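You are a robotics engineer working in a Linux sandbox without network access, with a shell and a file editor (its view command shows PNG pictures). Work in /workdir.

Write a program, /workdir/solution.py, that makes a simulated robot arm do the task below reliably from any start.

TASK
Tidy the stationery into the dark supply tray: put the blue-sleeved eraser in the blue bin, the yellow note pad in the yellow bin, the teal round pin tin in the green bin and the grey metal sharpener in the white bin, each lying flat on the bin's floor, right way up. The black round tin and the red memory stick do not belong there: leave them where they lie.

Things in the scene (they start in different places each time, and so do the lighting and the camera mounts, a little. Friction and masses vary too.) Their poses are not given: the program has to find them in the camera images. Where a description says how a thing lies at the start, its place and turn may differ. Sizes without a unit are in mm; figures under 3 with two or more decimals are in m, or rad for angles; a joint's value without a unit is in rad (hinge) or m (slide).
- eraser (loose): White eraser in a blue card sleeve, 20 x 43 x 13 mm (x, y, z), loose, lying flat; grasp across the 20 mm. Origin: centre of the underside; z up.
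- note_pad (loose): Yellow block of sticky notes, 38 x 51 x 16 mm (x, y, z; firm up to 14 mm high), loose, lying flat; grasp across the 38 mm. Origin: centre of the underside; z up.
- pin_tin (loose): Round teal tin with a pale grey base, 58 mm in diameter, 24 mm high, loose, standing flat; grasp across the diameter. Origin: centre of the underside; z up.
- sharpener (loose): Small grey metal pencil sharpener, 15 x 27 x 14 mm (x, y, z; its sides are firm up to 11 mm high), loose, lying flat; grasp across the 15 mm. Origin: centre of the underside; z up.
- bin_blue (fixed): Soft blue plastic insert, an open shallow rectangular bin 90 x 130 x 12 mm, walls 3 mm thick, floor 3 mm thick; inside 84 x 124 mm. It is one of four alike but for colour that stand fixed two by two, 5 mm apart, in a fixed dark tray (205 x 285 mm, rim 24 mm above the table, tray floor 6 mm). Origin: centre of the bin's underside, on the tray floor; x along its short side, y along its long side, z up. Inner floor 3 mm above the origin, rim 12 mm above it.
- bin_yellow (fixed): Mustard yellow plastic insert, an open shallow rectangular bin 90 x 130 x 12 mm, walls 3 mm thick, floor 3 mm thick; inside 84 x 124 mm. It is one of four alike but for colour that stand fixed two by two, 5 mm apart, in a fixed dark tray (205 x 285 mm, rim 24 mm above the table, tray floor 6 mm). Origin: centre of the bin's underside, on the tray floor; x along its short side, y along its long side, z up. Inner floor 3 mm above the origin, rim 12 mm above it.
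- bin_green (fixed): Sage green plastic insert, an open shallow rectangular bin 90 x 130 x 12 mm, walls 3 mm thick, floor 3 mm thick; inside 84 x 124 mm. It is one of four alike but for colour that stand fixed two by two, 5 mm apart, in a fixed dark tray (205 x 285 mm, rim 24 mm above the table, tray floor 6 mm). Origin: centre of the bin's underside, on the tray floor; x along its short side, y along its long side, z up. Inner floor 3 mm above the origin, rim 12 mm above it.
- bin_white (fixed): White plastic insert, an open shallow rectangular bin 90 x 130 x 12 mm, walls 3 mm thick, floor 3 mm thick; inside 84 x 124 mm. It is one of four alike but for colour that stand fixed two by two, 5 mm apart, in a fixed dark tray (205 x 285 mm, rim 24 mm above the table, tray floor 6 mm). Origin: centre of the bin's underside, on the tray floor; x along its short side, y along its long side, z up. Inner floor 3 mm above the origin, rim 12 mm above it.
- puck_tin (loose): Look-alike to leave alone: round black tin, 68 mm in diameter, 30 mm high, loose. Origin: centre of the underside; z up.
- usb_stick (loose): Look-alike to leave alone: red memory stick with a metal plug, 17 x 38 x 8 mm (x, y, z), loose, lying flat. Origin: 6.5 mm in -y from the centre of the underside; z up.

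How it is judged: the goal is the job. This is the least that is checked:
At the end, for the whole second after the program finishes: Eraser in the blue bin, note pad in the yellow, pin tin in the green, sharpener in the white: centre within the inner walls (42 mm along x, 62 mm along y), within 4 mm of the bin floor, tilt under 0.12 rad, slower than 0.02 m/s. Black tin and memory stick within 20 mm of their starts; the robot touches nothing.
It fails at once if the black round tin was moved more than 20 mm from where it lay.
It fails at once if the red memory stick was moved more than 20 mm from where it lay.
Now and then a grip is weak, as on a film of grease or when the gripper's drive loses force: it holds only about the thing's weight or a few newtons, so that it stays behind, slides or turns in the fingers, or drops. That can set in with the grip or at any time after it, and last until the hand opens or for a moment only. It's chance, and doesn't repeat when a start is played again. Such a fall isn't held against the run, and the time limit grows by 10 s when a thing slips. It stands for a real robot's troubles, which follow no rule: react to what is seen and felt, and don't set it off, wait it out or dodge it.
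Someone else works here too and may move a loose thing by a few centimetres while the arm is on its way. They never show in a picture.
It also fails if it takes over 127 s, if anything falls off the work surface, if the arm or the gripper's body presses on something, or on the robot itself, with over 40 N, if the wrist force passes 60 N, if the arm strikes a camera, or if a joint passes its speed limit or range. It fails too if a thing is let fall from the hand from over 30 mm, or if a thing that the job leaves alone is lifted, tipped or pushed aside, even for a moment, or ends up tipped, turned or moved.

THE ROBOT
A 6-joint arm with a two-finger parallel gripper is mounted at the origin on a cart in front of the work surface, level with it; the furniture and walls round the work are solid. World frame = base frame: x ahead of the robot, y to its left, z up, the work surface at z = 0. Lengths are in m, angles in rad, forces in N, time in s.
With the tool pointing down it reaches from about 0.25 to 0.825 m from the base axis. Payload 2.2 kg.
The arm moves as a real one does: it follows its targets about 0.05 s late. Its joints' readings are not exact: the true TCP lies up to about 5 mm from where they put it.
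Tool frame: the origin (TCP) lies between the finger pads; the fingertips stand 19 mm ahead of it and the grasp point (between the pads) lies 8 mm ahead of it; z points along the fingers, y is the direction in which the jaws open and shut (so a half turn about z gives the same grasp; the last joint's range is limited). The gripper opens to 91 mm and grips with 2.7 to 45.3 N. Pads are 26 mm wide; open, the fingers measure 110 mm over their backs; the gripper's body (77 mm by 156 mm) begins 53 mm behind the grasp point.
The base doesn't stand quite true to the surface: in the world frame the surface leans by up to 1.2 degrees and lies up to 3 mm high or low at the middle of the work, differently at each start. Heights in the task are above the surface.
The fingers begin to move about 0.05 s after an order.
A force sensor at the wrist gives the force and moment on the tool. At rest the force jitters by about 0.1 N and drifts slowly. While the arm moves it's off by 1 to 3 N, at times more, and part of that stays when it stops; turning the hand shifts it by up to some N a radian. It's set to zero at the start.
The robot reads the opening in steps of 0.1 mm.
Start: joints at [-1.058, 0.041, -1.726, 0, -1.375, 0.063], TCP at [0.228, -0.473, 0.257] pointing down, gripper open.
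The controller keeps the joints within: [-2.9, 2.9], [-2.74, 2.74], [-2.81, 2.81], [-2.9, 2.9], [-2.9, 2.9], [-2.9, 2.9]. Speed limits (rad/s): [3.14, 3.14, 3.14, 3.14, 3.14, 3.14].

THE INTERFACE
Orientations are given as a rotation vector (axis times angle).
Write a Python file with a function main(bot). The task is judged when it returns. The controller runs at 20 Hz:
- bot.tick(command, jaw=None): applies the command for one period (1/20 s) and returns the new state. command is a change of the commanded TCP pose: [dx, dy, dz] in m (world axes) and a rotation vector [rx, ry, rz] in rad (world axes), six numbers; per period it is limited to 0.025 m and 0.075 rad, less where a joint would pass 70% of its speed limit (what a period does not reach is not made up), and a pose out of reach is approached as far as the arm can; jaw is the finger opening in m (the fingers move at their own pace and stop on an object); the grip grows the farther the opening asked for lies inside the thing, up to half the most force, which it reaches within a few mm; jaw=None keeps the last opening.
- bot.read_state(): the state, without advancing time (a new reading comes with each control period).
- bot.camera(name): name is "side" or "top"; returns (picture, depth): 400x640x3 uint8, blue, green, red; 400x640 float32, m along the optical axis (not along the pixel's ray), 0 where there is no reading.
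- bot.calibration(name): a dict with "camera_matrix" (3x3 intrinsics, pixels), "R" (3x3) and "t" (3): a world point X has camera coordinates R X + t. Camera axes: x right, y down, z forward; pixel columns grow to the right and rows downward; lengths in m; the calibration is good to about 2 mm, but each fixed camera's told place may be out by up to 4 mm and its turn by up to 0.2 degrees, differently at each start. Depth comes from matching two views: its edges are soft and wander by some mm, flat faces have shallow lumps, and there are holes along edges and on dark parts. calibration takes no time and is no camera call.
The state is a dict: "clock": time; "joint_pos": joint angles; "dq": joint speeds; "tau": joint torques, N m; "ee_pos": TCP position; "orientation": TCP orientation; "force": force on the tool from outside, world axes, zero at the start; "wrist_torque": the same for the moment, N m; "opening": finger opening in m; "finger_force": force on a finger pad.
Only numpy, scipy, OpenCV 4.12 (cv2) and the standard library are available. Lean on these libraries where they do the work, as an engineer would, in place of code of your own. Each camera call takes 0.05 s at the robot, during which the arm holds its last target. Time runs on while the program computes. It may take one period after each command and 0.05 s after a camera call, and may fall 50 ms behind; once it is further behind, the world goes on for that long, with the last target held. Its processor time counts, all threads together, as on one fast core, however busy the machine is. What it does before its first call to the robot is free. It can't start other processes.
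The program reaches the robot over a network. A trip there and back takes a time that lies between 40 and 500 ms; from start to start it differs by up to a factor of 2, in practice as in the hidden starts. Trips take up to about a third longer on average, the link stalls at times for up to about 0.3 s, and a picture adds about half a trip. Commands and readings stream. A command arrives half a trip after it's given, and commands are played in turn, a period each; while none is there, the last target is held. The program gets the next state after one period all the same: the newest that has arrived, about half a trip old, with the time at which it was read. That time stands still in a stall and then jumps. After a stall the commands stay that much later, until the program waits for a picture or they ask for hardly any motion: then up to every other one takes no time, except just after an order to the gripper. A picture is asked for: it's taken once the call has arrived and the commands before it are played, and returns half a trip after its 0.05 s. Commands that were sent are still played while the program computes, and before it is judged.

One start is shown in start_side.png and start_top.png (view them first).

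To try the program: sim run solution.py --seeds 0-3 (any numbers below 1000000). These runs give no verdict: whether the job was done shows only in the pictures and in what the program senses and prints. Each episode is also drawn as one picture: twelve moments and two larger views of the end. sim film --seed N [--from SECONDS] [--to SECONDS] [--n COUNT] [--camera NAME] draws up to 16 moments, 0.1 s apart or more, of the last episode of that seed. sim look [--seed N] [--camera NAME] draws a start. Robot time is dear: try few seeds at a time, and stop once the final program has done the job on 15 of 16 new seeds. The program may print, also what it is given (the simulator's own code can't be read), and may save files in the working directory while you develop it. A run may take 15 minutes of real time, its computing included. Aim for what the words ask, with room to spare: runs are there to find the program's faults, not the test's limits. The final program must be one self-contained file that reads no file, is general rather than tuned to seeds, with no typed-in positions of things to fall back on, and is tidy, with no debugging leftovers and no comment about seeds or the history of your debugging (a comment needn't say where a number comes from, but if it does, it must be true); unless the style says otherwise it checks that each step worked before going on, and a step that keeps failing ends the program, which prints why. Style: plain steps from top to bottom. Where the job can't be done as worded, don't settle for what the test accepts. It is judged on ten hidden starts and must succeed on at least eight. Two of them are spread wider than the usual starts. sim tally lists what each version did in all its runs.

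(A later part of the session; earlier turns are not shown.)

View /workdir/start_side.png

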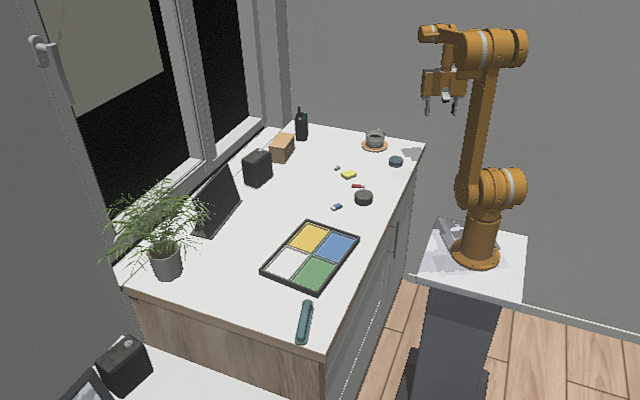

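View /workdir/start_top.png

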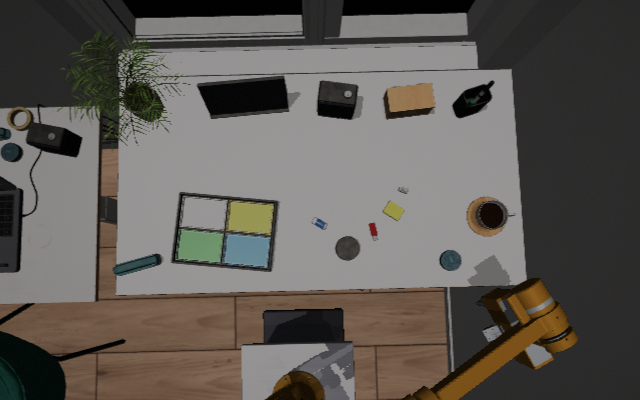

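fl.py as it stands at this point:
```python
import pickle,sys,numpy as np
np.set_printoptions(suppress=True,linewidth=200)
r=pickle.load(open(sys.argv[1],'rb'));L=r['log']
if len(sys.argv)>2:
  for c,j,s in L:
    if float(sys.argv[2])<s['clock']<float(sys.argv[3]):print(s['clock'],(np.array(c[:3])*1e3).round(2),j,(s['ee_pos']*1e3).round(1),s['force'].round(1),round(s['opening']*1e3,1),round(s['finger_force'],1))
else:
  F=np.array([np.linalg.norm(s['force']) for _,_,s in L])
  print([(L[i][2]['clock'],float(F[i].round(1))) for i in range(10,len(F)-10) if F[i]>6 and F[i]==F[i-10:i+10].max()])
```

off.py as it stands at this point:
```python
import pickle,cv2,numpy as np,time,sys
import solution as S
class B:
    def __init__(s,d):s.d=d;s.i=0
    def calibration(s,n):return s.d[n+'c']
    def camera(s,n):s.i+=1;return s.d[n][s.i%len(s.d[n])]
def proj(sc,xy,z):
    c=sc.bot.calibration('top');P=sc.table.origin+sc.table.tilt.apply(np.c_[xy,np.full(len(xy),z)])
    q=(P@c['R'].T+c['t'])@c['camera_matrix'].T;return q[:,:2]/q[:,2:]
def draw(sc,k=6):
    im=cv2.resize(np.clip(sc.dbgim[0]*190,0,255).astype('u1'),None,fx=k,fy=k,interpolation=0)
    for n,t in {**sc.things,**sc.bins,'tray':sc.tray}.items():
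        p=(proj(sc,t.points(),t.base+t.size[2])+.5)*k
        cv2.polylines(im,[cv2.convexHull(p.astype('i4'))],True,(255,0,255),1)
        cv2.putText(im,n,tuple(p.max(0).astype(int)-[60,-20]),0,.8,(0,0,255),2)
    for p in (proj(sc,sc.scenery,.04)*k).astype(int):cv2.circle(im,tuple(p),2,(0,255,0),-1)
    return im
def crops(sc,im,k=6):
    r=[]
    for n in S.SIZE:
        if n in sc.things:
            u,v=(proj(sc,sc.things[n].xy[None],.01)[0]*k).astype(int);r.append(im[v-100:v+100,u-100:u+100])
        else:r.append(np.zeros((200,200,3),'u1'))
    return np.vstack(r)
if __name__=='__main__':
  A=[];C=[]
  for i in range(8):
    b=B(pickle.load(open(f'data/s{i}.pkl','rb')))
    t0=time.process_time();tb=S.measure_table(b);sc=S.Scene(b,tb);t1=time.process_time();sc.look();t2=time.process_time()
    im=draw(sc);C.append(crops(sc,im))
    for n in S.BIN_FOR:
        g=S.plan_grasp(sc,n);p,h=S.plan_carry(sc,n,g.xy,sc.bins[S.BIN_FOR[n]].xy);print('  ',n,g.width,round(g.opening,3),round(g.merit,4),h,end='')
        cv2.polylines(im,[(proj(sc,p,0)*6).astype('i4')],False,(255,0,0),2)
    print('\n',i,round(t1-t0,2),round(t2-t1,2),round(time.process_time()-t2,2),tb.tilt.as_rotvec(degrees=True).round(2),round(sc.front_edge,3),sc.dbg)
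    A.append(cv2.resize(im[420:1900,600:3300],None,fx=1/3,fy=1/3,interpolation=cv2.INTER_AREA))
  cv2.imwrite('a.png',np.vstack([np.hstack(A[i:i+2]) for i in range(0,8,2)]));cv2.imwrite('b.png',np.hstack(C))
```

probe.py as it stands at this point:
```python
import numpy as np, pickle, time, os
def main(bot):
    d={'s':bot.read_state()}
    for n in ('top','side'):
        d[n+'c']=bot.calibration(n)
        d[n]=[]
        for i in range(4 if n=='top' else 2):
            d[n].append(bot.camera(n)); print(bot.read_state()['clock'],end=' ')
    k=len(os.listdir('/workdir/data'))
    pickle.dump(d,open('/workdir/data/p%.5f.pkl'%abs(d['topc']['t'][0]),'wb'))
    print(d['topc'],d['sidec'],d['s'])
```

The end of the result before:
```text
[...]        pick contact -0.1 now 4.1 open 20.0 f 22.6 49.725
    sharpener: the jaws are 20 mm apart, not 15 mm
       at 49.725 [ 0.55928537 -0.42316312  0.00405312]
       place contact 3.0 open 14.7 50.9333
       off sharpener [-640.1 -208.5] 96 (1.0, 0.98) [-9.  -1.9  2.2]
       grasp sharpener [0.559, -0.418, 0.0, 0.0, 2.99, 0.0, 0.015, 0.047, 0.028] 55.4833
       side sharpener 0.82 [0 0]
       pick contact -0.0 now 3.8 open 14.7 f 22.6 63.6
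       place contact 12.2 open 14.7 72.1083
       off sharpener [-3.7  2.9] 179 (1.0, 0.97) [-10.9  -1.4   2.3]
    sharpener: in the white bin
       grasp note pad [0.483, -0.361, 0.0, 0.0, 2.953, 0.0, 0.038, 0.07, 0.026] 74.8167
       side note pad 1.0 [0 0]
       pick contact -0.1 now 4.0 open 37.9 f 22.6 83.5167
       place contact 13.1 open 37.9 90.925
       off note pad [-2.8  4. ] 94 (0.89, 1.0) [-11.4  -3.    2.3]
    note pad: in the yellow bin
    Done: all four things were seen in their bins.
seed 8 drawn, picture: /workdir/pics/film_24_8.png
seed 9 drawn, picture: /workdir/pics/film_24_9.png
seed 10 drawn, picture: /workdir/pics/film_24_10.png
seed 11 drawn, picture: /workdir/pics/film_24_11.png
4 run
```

```bash
cd /workdir; python3 fl.py data/r0.03935.pkl 47.5 50.6; echo; python3 fl.py data/r0.03935.pkl 20.2 22.6; python3 fl.py data/r0.03935.pkl 13.5 20.2 | awk 'NR%4==0'
```

View /workdir/pics/film_24_11.png

```text
47.525 [ 0.   -0.   -0.66] None [ 568.5 -421.4   21.3] [0.4 0.9 0.5] 47.0 0.0
47.575 [ 0.   -0.   -0.66] None [ 568.5 -421.4   20.6] [0.7 0.4 0.2] 47.0 0.0
47.625 [ 0.   -0.   -0.66] None [ 568.6 -421.4   20.1] [0.9 0.5 0.4] 47.0 0.0
47.675 [ 0.   -0.   -0.66] None [ 568.6 -421.5   19.6] [0.7 0.  0.2] 47.0 0.0
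47.725 [ 0.   -0.   -0.66] None [ 568.7 -421.5   19.4] [0.1 0.8 6.4] 47.0 2.9
47.7833 [-0.02  0.03  3.98] None [ 568.7 -421.5   19.4] [-1.3  1.8  9.5] 47.0 4.7
47.825 [0. 0. 0.] None [ 568.7 -421.5   19.4] [-1.7  2.  10.7] 47.0 5.2
47.8833 [0. 0. 0.] None [ 568.7 -421.5   19.4] [-1.3  1.7  8.3] 47.0 4.0
47.925 [0. 0. 0.] None [ 568.7 -421.5   19.4] [-1.2  1.7  8.5] 47.0 4.1
47.975 [0. 0. 0.] None [ 568.7 -421.5   19.4] [-1.2  1.7  8.5] 47.0 4.1
48.025 [-0.    0.    0.12] None [ 568.7 -421.5   19.4] [-1.2  1.7  8.4] 47.0 4.1
48.0833 [-0.    0.    0.12] None [ 568.7 -421.5   19.4] [-1.2  1.7  8.4] 47.0 4.1
48.1333 [-0.    0.    0.12] None [ 568.7 -421.5   19.4] [-1.3  1.8  8.4] 47.0 4.1
48.175 [-0.    0.    0.12] None [ 568.7 -421.5   19.4] [-1.2  1.8  8.3] 47.0 4.1
48.225 [-0.    0.    0.12] None [ 568.7 -421.5   19.4] [-1.2  1.7  8.4] 47.0 4.1
48.2833 [-0.    0.    0.12] None [ 568.7 -421.5   19.4] [-1.1  1.7  8.4] 47.0 4.1
48.325 [-0.    0.    0.12] None [ 568.7 -421.5   19.4] [-1.2  1.7  8.5] 47.0 4.1
48.375 [-0.    0.    0.12] None [ 568.7 -421.5   19.4] [-1.2  1.8  8.4] 47.0 4.1
48.4333 [-0.    0.    0.12] None [ 568.7 -421.5   19.4] [-1.3  1.8  8.5] 47.0 4.1
48.475 [-0.    0.    0.12] None [ 568.7 -421.5   19.4] [-1.3  1.8  8.4] 47.0 4.1
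48.5333 [-0.    0.    0.12] None [ 568.7 -421.5   19.4] [-1.2  1.7  8.4] 47.0 4.1
48.5833 [-0.    0.    0.12] None [ 568.7 -421.5   19.4] [-1.2  1.7  8.4] 47.0 4.1
48.625 [-0.    0.    0.12] None [ 568.7 -421.5   19.4] [-1.3  1.7  8.4] 47.0 4.1
48.675 [-0.    0.    0.12] None [ 568.7 -421.5   19.4] [-1.3  1.8  8.4] 47.0 4.1
48.7333 [-0.    0.    0.12] None [ 568.7 -421.5   19.4] [-1.1  1.8  8.5] 47.0 4.1
48.775 [-0.    0.    0.12] None [ 568.7 -421.5   19.4] [-1.2  1.7  8.5] 47.0 4.1
48.825 [-0.    0.    0.12] None [ 568.7 -421.5   19.4] [-1.2  1.7  8.4] 47.0 4.1
48.8833 [-0.    0.    0.12] None [ 568.7 -421.5   19.4] [-1.1  1.7  8.5] 47.0 4.1
48.925 [-0.    0.    0.12] None [ 568.7 -421.5   19.4] [-0.5  1.3  7.8] 47.0 3.7
48.975 [-0.    0.    0.12] None [ 568.7 -421.5   19.4] [-0.   0.9  7.3] 47.0 3.6
49.025 [-0.    0.    0.12] None [ 568.7 -421.5   19.4] [0.  0.9 7.5] 47.0 3.6
49.075 [-0.    0.    0.12] None [ 568.7 -421.5   19.4] [-0.1  0.9  7.5] 47.0 3.6
49.125 [-0.    0.    0.12] None [ 568.7 -421.5   19.4] [0.  1.  7.4] 47.0 3.6
49.1833 [-0.    0.    0.12] None [ 568.7 -421.5   19.4] [0.6 0.5 4.2] 47.0 2.0
49.2333 [-0.    0.    0.12] None [ 568.7 -421.5   19.4] [ 1.8 -0.2  3. ] 47.0 1.4
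49.2833 [0. 0. 0.] 0.002999999999999999 [ 568.4 -421.3   19.5] [0.5 0.5 0.5] 47.0 0.0
49.325 [0. 0. 0.] None [ 568.  -421.    19.8] [0.6 0.2 0.5] 47.0 0.0
49.375 [0. 0. 0.] None [ 568.  -421.    20.4] [ 0.9 -0.   0.3] 45.8 0.0
49.425 [0. 0. 0.] None [ 568.  -421.    21.1] [ 1.  -0.2  0.1] 41.7 0.0
49.475 [0. 0. 0.] None [ 568.  -421.1   21.8] [1.2 0.6 0.4] 36.7 0.0
49.525 [0. 0. 0.] None [ 568.1 -421.1   22.3] [0.8 0.  0.5] 31.4 0.0
49.5833 [0. 0. 0.] None [ 568.1 -421.1   22.9] [0.6 0.1 0.5] 25.0 0.0
49.6333 [0. 0. 0.] None [ 568.1 -421.1   23.1] [ 0.6  0.3 -0. ] 20.2 22.8
49.675 [0. 0. 0.] None [ 568.1 -421.1   23.3] [ 0.4  0.1 -0.1] 20.0 22.6
49.725 [0. 0. 0.] None [ 568.1 -421.1   23.5] [0.6 0.2 0.1] 20.0 22.6
49.775 [0. 0. 0.] None [ 568.1 -421.1   23.6] [ 0.7  0.3 -0.1] 20.0 22.6
49.825 [0. 0. 0.] None [ 568.1 -421.1   23.7] [ 0.6  0.4 -0.2] 20.0 22.6
49.875 [0. 0. 0.] None [ 568.1 -421.1   23.7] [ 0.6  0.3 -0.1] 20.0 22.6
49.9333 [0. 0. 0.] None [ 568.1 -421.1   23.8] [ 0.7  0.3 -0.1] 20.0 22.6
49.975 [0. 0. 0.] None [ 568.1 -421.1   23.8] [ 0.6  0.2 -0.2] 20.0 22.6
50.025 [0. 0. 0.] None [ 568.1 -421.1   23.8] [0.5 0.4 0. ] 20.0 22.6
50.0833 [0. 0. 0.] None [ 568.1 -421.1   23.8] [0.7 0.3 0. ] 20.0 22.6
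50.125 [0. 0. 0.] None [ 568.1 -421.1   23.8] [ 0.6  0.2 -0.1] 20.0 22.6
50.1833 [0. 0. 0.] None [ 568.1 -421.1   23.9] [ 0.6  0.4 -0.1] 20.0 22.6
50.2333 [0. 0. 0.] None [ 568.1 -421.1   23.9] [ 0.7  0.3 -0.1] 20.0 22.6
50.275 [ 0.01 -0.01 -1.48] None [ 568.1 -421.1   23.9] [ 0.6  0.3 -0. ] 20.0 22.6
50.3333 [ 0.   -0.   -0.66] None [ 568.1 -421.1   23.9] [ 0.6  0.2 -0.1] 20.0 22.6
50.375 [ 0.   -0.   -0.66] None [ 568.1 -421.1   23.9] [ 0.7  0.2 -0.1] 20.0 22.6
50.425 [ 0.   -0.   -0.66] None [ 568.1 -421.1   23.9] [ 0.6  0.2 -0.2] 20.0 22.6
50.475 [ 0.   -0.   -0.66] None [ 568.1 -421.1   23.9] [ 0.7  0.3 -0.1] 20.0 22.6
50.525 [ 0.   -0.   -0.66] None [ 568.1 -421.1   23.9] [ 0.7  0.3 -0.1] 20.0 22.6
50.575 [ 0.   -0.   -0.66] None [ 568.4 -421.3   23.8] [1.  0.3 0. ] 20.0 22.6

20.2167 [ 0.   -0.   -0.75] None [485.2 123.4  32.1] [-0.5  0.7  0.2] 18.6 22.6
20.2583 [ 0.   -0.   -0.75] None [485.2 123.4  31.4] [-0.8  0.7  0.6] 18.6 22.6
20.3083 [ 0.   -0.   -0.75] None [485.2 123.4  30.7] [-0.8  0.3 -0.2] 18.6 22.6
20.3583 [ 0.   -0.   -0.34] None [485.2 123.4  29.9] [-0.8  0.3  0.1] 18.6 22.6
20.4167 [ 0.   -0.   -0.34] None [485.2 123.4  29.1] [-0.5 -0.1 -0.2] 18.6 22.6
20.4583 [ 0.   -0.   -0.34] None [485.2 123.4  28.6] [-0.8  0.2 -0.3] 18.6 22.6
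20.5083 [ 0.   -0.   -0.34] None [485.1 123.4  28.3] [-1.   0.3 -0.1] 18.6 22.6
20.5583 [ 0.   -0.   -0.34] None [485.2 123.4  28. ] [-1.1  0.3 -0.1] 18.6 22.6
20.6083 [ 0.   -0.   -0.34] None [485.2 123.4  27.7] [-1.1 -0.1  0. ] 18.6 22.6
20.6667 [ 0.   -0.   -0.34] None [485.3 123.5  27.4] [-1.1  0.1  0. ] 18.6 22.6
20.7167 [ 0.   -0.   -0.34] None [485.3 123.5  27. ] [-1.4  0.4 -0.3] 18.6 22.6
20.7583 [ 0.   -0.   -0.34] None [485.3 123.4  26.9] [-2.1  0.   4.4] 18.7 22.7
20.8167 [-0.01  0.02  2.93] None [485.3 123.4  26.8] [-2.8 -0.1  7.8] 18.7 22.7
20.8583 [0. 0. 0.] None [485.3 123.4  26.8] [-2.9 -0.1  8.8] 18.7 22.7
20.9083 [0. 0. 0.] None [485.3 123.4  26.8] [-2.4 -0.2  5.9] 18.7 22.7
20.9583 [0. 0. 0.] None [485.3 123.4  26.9] [-2.4  0.1  5.3] 18.7 22.7
21.0167 [0. 0. 0.] None [485.3 123.4  26.9] [-2.4 -0.1  5.4] 18.7 22.7
21.0583 [-0.    0.    0.12] None [485.3 123.4  26.9] [-2.3 -0.1  5.4] 18.7 22.7
21.1083 [-0.    0.    0.12] None [485.3 123.4  26.9] [-2.3  0.   5.4] 18.7 22.7
21.1583 [-0.    0.    0.12] None [485.3 123.4  26.9] [-2.2  0.1  5.4] 18.7 22.7
21.2083 [-0.    0.    0.12] None [485.3 123.4  26.9] [-2.3  0.   5.4] 18.7 22.7
21.2583 [-0.    0.    0.12] None [485.3 123.4  26.9] [-2.2 -0.1  5.4] 18.7 22.7
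21.3083 [-0.    0.    0.12] None [485.3 123.4  26.9] [-2.2  0.1  5.3] 18.7 22.7
21.3583 [-0.    0.    0.12] None [485.3 123.4  26.9] [-2.3  0.   5.4] 18.7 22.7
21.4083 [-0.    0.    0.12] None [485.3 123.4  26.9] [-2.2 -0.   5.4] 18.7 22.7
21.4583 [-0.    0.    0.12] None [485.3 123.4  26.9] [-2.3 -0.1  5.4] 18.7 22.7
21.5083 [-0.    0.    0.12] None [485.3 123.4  26.9] [-2.3 -0.   5.4] 18.7 22.7
21.5667 [-0.    0.    0.12] None [485.3 123.4  26.9] [-2.2 -0.   5.3] 18.7 22.7
21.6083 [-0.    0.    0.12] None [485.3 123.4  26.9] [-2.3  0.1  5.4] 18.7 22.7
21.6583 [-0.    0.    0.12] None [485.3 123.4  26.9] [-2.3  0.   5.4] 18.7 22.7
21.7083 [-0.    0.    0.12] None [485.3 123.4  26.9] [-2.3  0.1  5.3] 18.7 22.7
21.7583 [-0.    0.    0.12] None [485.3 123.4  26.9] [-1.7  0.2  4.8] 18.7 22.7
21.8167 [-0.    0.    0.12] None [485.1 123.4  26.9] [-1.7  0.5  0.5] 18.6 22.6
21.8583 [-0.    0.    0.12] None [484.7 123.3  27.2] [-1.5  0.3  0.2] 18.6 22.6
21.9083 [0. 0. 0.] 0.032616 [484.5 123.2  27.7] [-1.2  1.3 -0.1] 18.6 22.6
21.9583 [0. 0. 0.] None [484.5 123.2  28.3] [-1.7  0.6  0.1] 18.6 22.6
22.0083 [0. 0. 0.] None [484.6 123.2  28.9] [-1.5  0.6  0.4] 20.0 0.0
22.0583 [0. 0. 0.] None [484.6 123.2  29.3] [-0.9  0.6  0.2] 23.9 0.0
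22.1083 [0. 0. 0.] None [484.6 123.2  29.6] [-1.3  0.3  0.3] 28.8 0.0
22.1667 [0. 0. 0.] None [484.6 123.2  29.9] [-1.   0.3  0.4] 31.5 0.0
22.2167 [0. 0. 0.] None [484.6 123.2  30. ] [-0.9  0.1  0.3] 32.2 0.0
22.2583 [0. 0. 0.] None [484.6 123.2  30.1] [-0.6  0.2  0. ] 32.4 0.0
22.3083 [0. 0. 0.] None [484.6 123.2  30.2] [-0.8  0.5  0.1] 32.6 0.0
22.3583 [0. 0. 0.] None [484.6 123.2  30.3] [-0.8  0.4  0. ] 32.6 0.0
22.4083 [-0.    0.    0.66] None [484.6 123.2  30.3] [-0.6  0.4  0.1] 32.7 0.0
22.4583 [-0.01  0.01  1.93] None [484.5 123.2  30.3] [-0.6  0.3 -0. ] 32.7 0.0
22.5083 [-0.01  0.02  3.09] None [484.4 123.2  30.7] [ 0.4  0.3 -0.7] 32.7 0.4
22.5583 [-0.02  0.03  4.07] None [484.3 123.1  31.8] [ 2.3 -0.2 -2.2] 32.6 1.3
13.6667 [0. 0. 0.] None [ 389.4 -342.8   20. ] [ 0.9 -0.1  0. ] 35.5 0.0
13.8583 [0. 0. 0.] None [ 389.4 -342.8   20.3] [ 0.9  0.1 -0.3] 18.7 22.6
14.0667 [-0.    0.01  1.08] None [ 389.4 -342.7   20.3] [ 0.7  0.  -0.1] 18.6 22.6
14.2583 [-0.01  0.02  3.29] None [ 388.6 -342.1   24.4] [ 1.5  0.1 -0.2] 18.6 22.6
14.4583 [-0.02  0.02  3.57] None [ 386.9 -340.8   36.4] [ 0.6  0.5 -0.1] 18.6 22.6
14.6667 [-0.01  0.01  1.76] None [ 388.8 -342.3   52.6] [0.5 0.4 0.8] 18.6 22.6
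14.8583 [0.84 0.35 0.  ] None [ 389.4 -342.8   58.9] [0.8 0.6 0.5] 18.6 22.6
15.0583 [3.06 1.26 0.01] None [ 392.7 -342.8   60.9] [0.3 0.  0.3] 18.6 22.6
15.2583 [5.14 2.23 0.01] None [ 406.  -337.    60.4] [-0.1  0.3 -0.1] 18.6 22.6
15.4583 [6.97 3.33 0.01] None [ 427.  -327.4   60.2] [-0.4 -1.5 -0.8] 18.6 22.6
15.6667 [8.42 4.61 0.01] None [ 456.5 -312.9   60.2] [0.6 0.8 1.1] 18.6 22.6
15.8583 [9.32 6.16 0.  ] None [ 489.1 -294.6   60.2] [-0.  -1.5  1.3] 18.6 22.6
16.0667 [ 9.42  8.08 -0.01] None [ 528.  -268.4   60.3] [1.1 0.2 0.9] 18.6 22.6
16.2583 [ 8.13 10.45 -0.03] None [ 563.8 -236.7   60.2] [ 2.8 -2.7 -1.7] 18.6 22.6
16.4583 [ 5.02 12.71 -0.06] None [ 595.9 -194.5   60. ] [-2.4  1.5  0.7] 18.6 22.6
16.6583 [ 0.39 13.66 -0.09] None [ 615.2 -143.4   59.8] [-2.1  0.7 -0.1] 18.6 22.6
16.8583 [-3.36 12.81 -0.1 ] None [618.8 -89.   60.1] [1.1 0.3 2.6] 18.6 22.6
17.0583 [-5.47 11.13 -0.1 ] None [604.8 -37.7  59.6] [-0.6 -2.3 -1.3] 18.6 22.6
17.2583 [-6.14  9.34 -0.09] None [582.9   6.7  59.4] [-2.5 -1.2 -0.7] 18.6 22.6
17.4667 [-5.92  7.55 -0.08] None [557.4  45.4  59.2] [-1.5 -1.4  0.2] 18.6 22.6
17.6583 [-5.09  5.8  -0.06] None [534.9  74.1  59. ] [-1.1 -1.6 -0.7] 18.6 22.6
17.8583 [-3.84  4.08 -0.04] None [514.8  97.2  58.9] [-1.8 -1.1  1.1] 18.6 22.6
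18.0583 [-2.32  2.36 -0.03] None [499.8 113.3  58.8] [-1.7  0.2 -0.7] 18.6 22.6
18.2583 [-0.64  0.65 -0.01] None [489.9 122.1  57.8] [-0.4  1.  -0.9] 18.6 22.6
18.4667 [0. 0. 0.] None [485.8 123.7  56.6] [-1.1  0.3 -0.1] 18.6 22.6
18.6583 [ 0.   -0.   -0.75] None [485.6 123.7  56.1] [-0.9  0.5 -0. ] 18.6 22.6
18.8583 [ 0.   -0.   -0.75] None [486.2 123.7  55.1] [-0.4  0.8  0.8] 18.6 22.6
19.0583 [ 0.   -0.   -0.75] None [485.7 123.5  50.7] [-0.7  0.4  0.1] 18.6 22.6
19.2667 [ 0.   -0.   -0.75] None [485.3 123.4  46.6] [-0.7  0.3  0.2] 18.6 22.6
19.4583 [ 0.   -0.   -0.75] None [485.2 123.4  43.5] [-1.3  0.8 -0.1] 18.6 22.6
19.6667 [ 0.   -0.   -0.75] None [485.2 123.4  40.3] [-0.7  0.2  0.2] 18.6 22.6
19.8583 [ 0.   -0.   -0.75] None [485.2 123.4  37.4] [-1.1 -0.2 -0.5] 18.6 22.6
20.0583 [ 0.   -0.   -0.75] None [485.2 123.4  34.4] [-0.8 -0.3  0.1] 18.6 22.6
```

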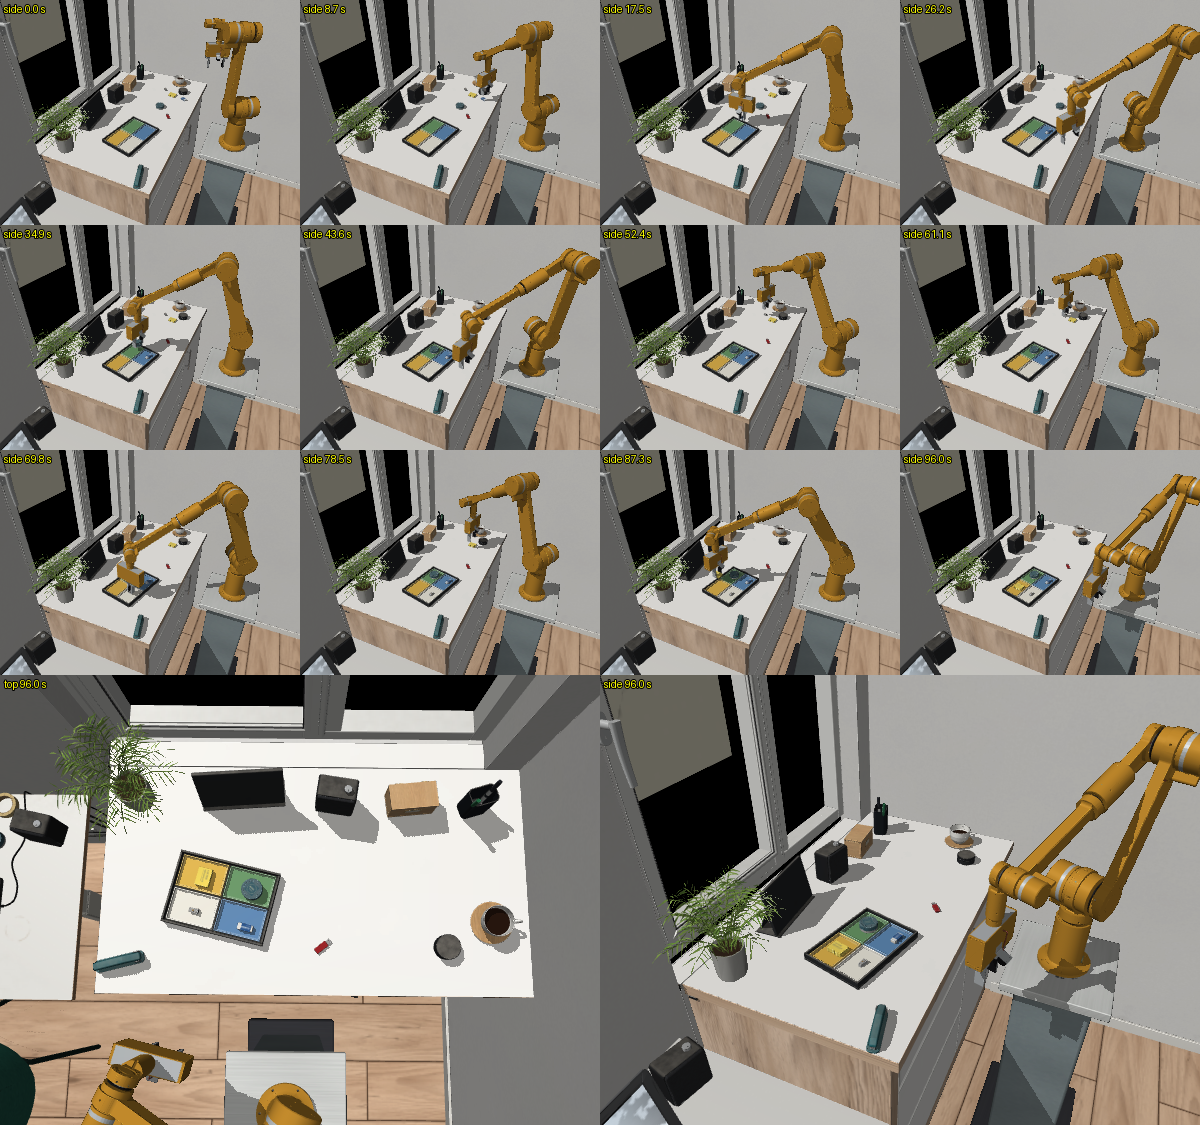

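```bash
cd /workdir; cat solution.py - > probe3.py <<'E'

def main(bot):
    table=measure_table(bot);hand=Hand(bot,table);hand.order_jaws(.04)
    for xy in((.37,-.33),(.68,-.02)):
        hand.swing_to([*xy,.06],0);hand.go_to_height(.012);hand.settle()
        for a,n in((.005,2),(.005,4),(.008,2),(.008,3),(.012,1),(.012,2)):
            def eo(c):
                hand.step(np.r_[hand.target[:2],c+a],hand.yaw);o=[]
                for i in range(1,16):
                    hand.step(np.r_[hand.target[:2],c+(a if i<n else .0015)],hand.yaw);o.append('%.1f/%.0f'%((hand.position()[2]-c)*1e3,hand.state['force'][2]))
                print(xy,a,n,*o,(hand.position()-hand.target)[:2].round(4))
            hand.ease_off=eo
            c=hand.touch_down(0);hand.go_to_height(c+.007);hand.settle()
E
sim run probe3.py --seeds 0
cat > rp.py <<'E'
import sys,numpy as np,cv2,solution as S,off,side
C=[]
for f in sys.argv[1:]:
    r=side.load(f);b=side.B(r);sc=S.Scene(b,S.measure_table(b));k=0
    while b.i<len(r['pics']):
        if r['pics'][b.i][0]!='top':b.i+=1;continue
        sc.look();im=off.draw(sc);C.append(off.crops(sc,im));print(f,r['pics'][b.i-1][1],sc.dbg)
        if k==0:first=im
        k+=1
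cv2.imwrite('b.png',np.hstack(C));cv2.imwrite('a.png',cv2.resize(np.vstack([x[800:1900,700:3200] for x in(first,im)]),None,fx=.7,fy=.7,interpolation=cv2.INTER_AREA))
E
python3 rp.py 0.03935
```

View /workdir/a.png

View /workdir/b.png

```text
seed 0: ran (33.11 s)
  peaks (forces smoothed over 0.04 s; joint_speed as a share of its limit): {'wrist_N': 18.8, 'joint_speed': 0.28}
  printed:
    (0.37, -0.33) 0.005 2 0.0/4 1.7/1 2.5/1 2.1/-0 2.1/0 2.1/-0 2.0/-0 2.1/-0 2.1/-0 2.1/-0 2.1/0 2.1/-0 2.1/-0 2.1/-0 2.1/-0 [-0.0003 -0.    ]
    (0.37, -0.33) 0.005 4 0.0/3 1.8/0 3.3/1 3.6/-0 3.6/-0 3.3/0 3.4/-0 3.4/-0 3.3/0 3.3/-0 3.3/-0 3.3/-0 3.3/0 3.3/-0 3.3/-0 [ 0.0006 -0.0007]
    (0.37, -0.33) 0.008 2 0.1/-1 3.8/1 5.7/2 4.0/-1 2.9/-1 2.8/0 2.8/-0 2.8/-0 2.8/-0 2.8/0 2.8/0 2.8/0 2.8/0 2.8/0 2.8/0 [ 0.0005 -0.0007]
    (0.37, -0.33) 0.008 3 -0.0/11 1.5/-2 5.2/0 6.4/-0 5.6/1 3.5/-1 2.9/-0 2.9/-0 3.0/-0 3.0/-0 3.0/-1 3.0/-1 3.0/-0 3.0/-0 3.0/-0 [ 0.0006 -0.0007]
    (0.37, -0.33) 0.012 1 -0.0/11 2.5/-0 4.8/2 2.7/-1 2.0/-0 2.0/-0 2.0/0 2.0/-0 1.9/-0 1.9/-0 2.0/-0 2.0/0 2.0/0 2.0/-0 2.0/-0 [-0.0001 -0.0001]
    (0.37, -0.33) 0.012 2 -0.0/9 2.5/-2 8.0/1 7.1/-1 3.4/-2 2.1/-0 2.2/0 2.2/0 2.1/0 2.1/-0 2.2/-0 2.1/0 2.1/-0 2.1/0 2.1/0 [ 0.0002 -0.0004]
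    (0.68, -0.02) 0.005 2 -0.0/13 0.0/6 1.5/2 1.6/-1 1.6/-0 1.7/0 1.6/0 1.6/-0 1.6/-0 1.6/-0 1.6/-0 1.6/-0 1.6/-0 1.6/-0 1.6/-0 [-0.     -0.0005]
    (0.68, -0.02) 0.005 4 -0.0/10 0.0/4 1.6/2 2.1/0 2.0/-0 2.0/-0 2.1/0 2.0/-0 2.0/-0 2.0/-0 2.0/-0 2.0/-0 2.0/-0 2.0/-0 2.0/-0 [-0.0006 -0.0005]
    (0.68, -0.02) 0.008 2 -0.0/9 0.2/-1 4.2/2 5.4/2 4.0/-0 3.5/0 3.5/-0 3.5/0 3.5/0 3.5/-0 3.5/0 3.5/-0 3.5/-0 3.5/-0 3.5/-0 [ 0.0012 -0.0004]
    (0.68, -0.02) 0.008 3 -0.0/10 0.1/-1 3.7/2 5.3/1 5.1/-0 3.5/-1 3.0/-0 3.0/0 3.0/-0 3.0/-1 3.0/-0 3.0/-0 3.0/-0 3.0/-0 3.0/-0 [ 0.0003 -0.0004]
    (0.68, -0.02) 0.012 1 -0.0/11 0.9/-5 4.9/4 3.1/0 2.4/-0 2.4/-0 2.5/0 2.4/-0 2.4/-0 2.4/0 2.4/0 2.4/0 2.4/-0 2.4/0 2.4/0 [ 0.0003 -0.0002]
    (0.68, -0.02) 0.012 2 -0.0/13 -0.0/16 -0.0/20 0.8/-5 5.0/5 3.0/1 2.0/-0 2.0/-0 2.1/0 2.1/0 2.0/-0 2.0/-0 2.1/0 2.1/-0 2.1/-0 [ 0.0002 -0.0002]
seed 0 drawn, picture: /workdir/pics/film_25_0.png
1 run
0.03935 5.175 {'pin tin': (0.94, 1.0), 'note pad': (0.92, 1.0), 'black tin': (0.96, 0.99), 'memory stick': (0.95, 0.98), 'eraser': (0.87, 0.99), 'sharpener': (1.0, 0.96)}
0.03935 25.05 {'pin tin': (0.94, 1.0), 'note pad': (0.96, 1.0), 'black tin': (0.95, 0.99), 'memory stick': (0.97, 0.98), 'eraser': (0.89, 0.98), 'sharpener': (0.99, 0.96)}
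0.03935 42.2917 {'pin tin': (0.9, 0.99), 'note pad': (0.91, 1.0), 'black tin': (0.94, 0.99), 'memory stick': (0.98, 0.98), 'eraser': (0.91, 0.99), 'sharpener': (1.0, 0.96)}
0.03935 56.0667 {'pin tin': (0.92, 0.99), 'note pad': (0.94, 1.0), 'black tin': (0.95, 0.99), 'memory stick': (0.97, 0.98), 'eraser': (0.85, 0.99), 'sharpener': (1.0, 0.98)}
0.03935 75.425 {'pin tin': (0.91, 0.99), 'note pad': (0.98, 1.0), 'black tin': (0.95, 0.99), 'memory stick': (0.97, 0.98), 'eraser': (0.89, 0.99), 'sharpener': (1.0, 0.97)}
0.03935 94.35 {'pin tin': (0.91, 0.99), 'note pad': (0.89, 1.0), 'black tin': (0.93, 0.99), 'memory stick': (1.0, 0.98), 'eraser': (0.88, 0.99), 'sharpener': (1.0, 0.97)}
```

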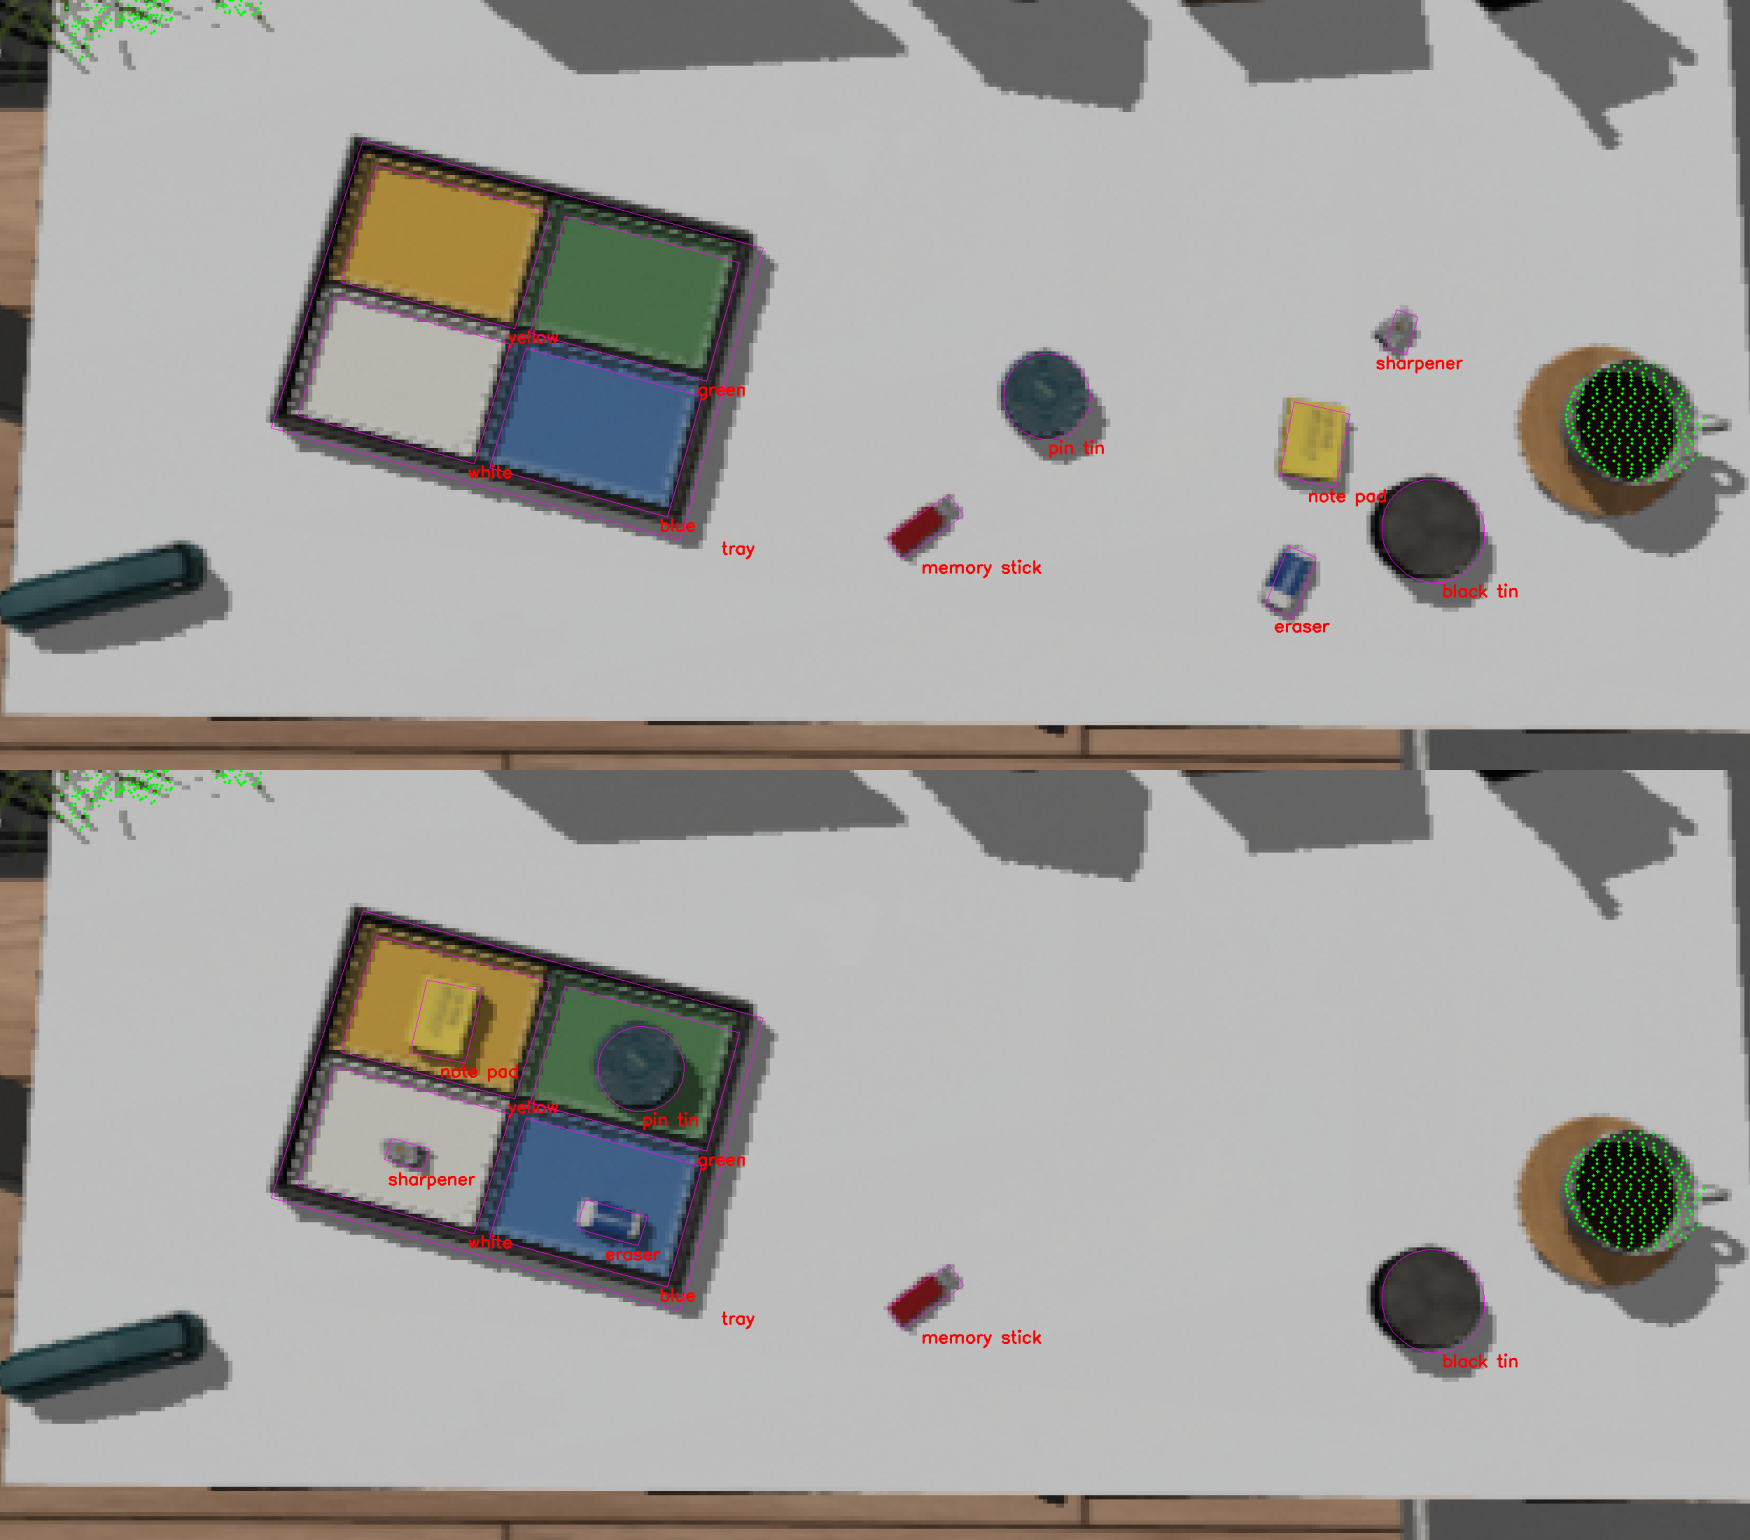

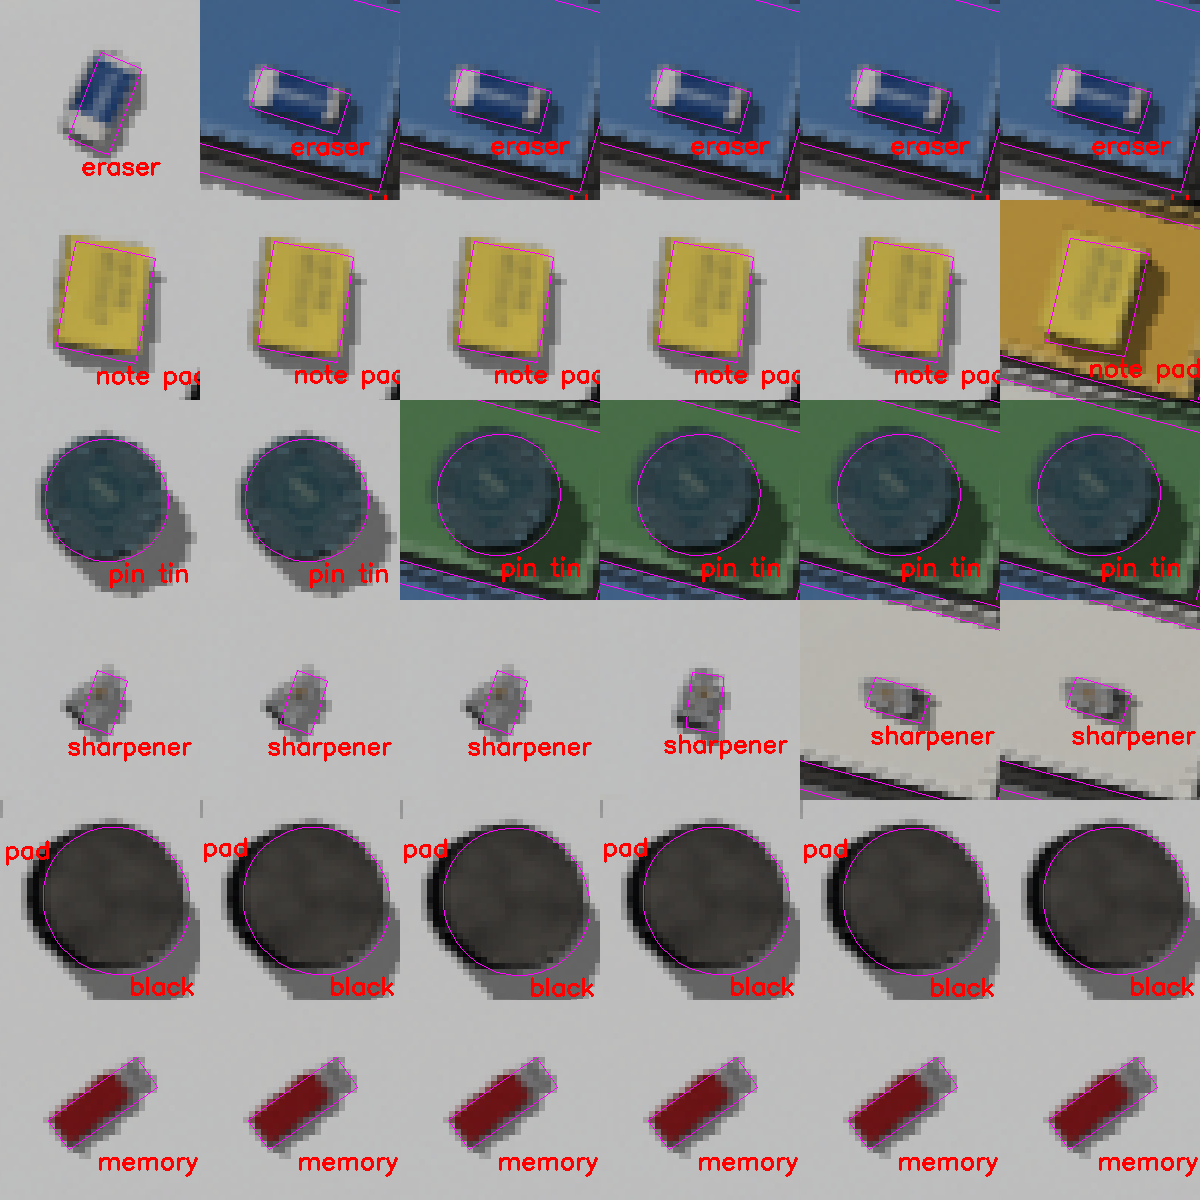

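```bash
cd /workdir; sed -i "s/; print(bot.read_state()\['clock'\],end=' ')//; s/print(d\['topc'\],d\['sidec'\],d\['s'\])/print('FILE p%.5f.pkl'%abs(d['topc']['t'][0]))/" probe.py
sim run probe.py --seeds 12-41 > probe.log; python3 - <<'E'
import re,os,pickle,cv2,numpy as np
t=open('probe.log').read()
for s,f in re.findall(r'seed (\d+): ran.*?FILE (\S+)',t,re.S):
    if os.path.exists('data/'+f):os.rename('data/'+f,f'data/s{s}.pkl')
    else:print('lost',s)
I=[]
for i in range(12,42):
    im=pickle.load(open(f'data/s{i}.pkl','rb'))['top'][0][0][70:310,110:540].copy();cv2.putText(im,str(i),(5,120),0,.6,(0,0,255),2);I.append(im)
I+=[I[0]*0]*2
cv2.imwrite('a.png',np.vstack([np.hstack(I[i:i+4]) for i in range(0,32,4)]))
E
```

View /workdir/a.png

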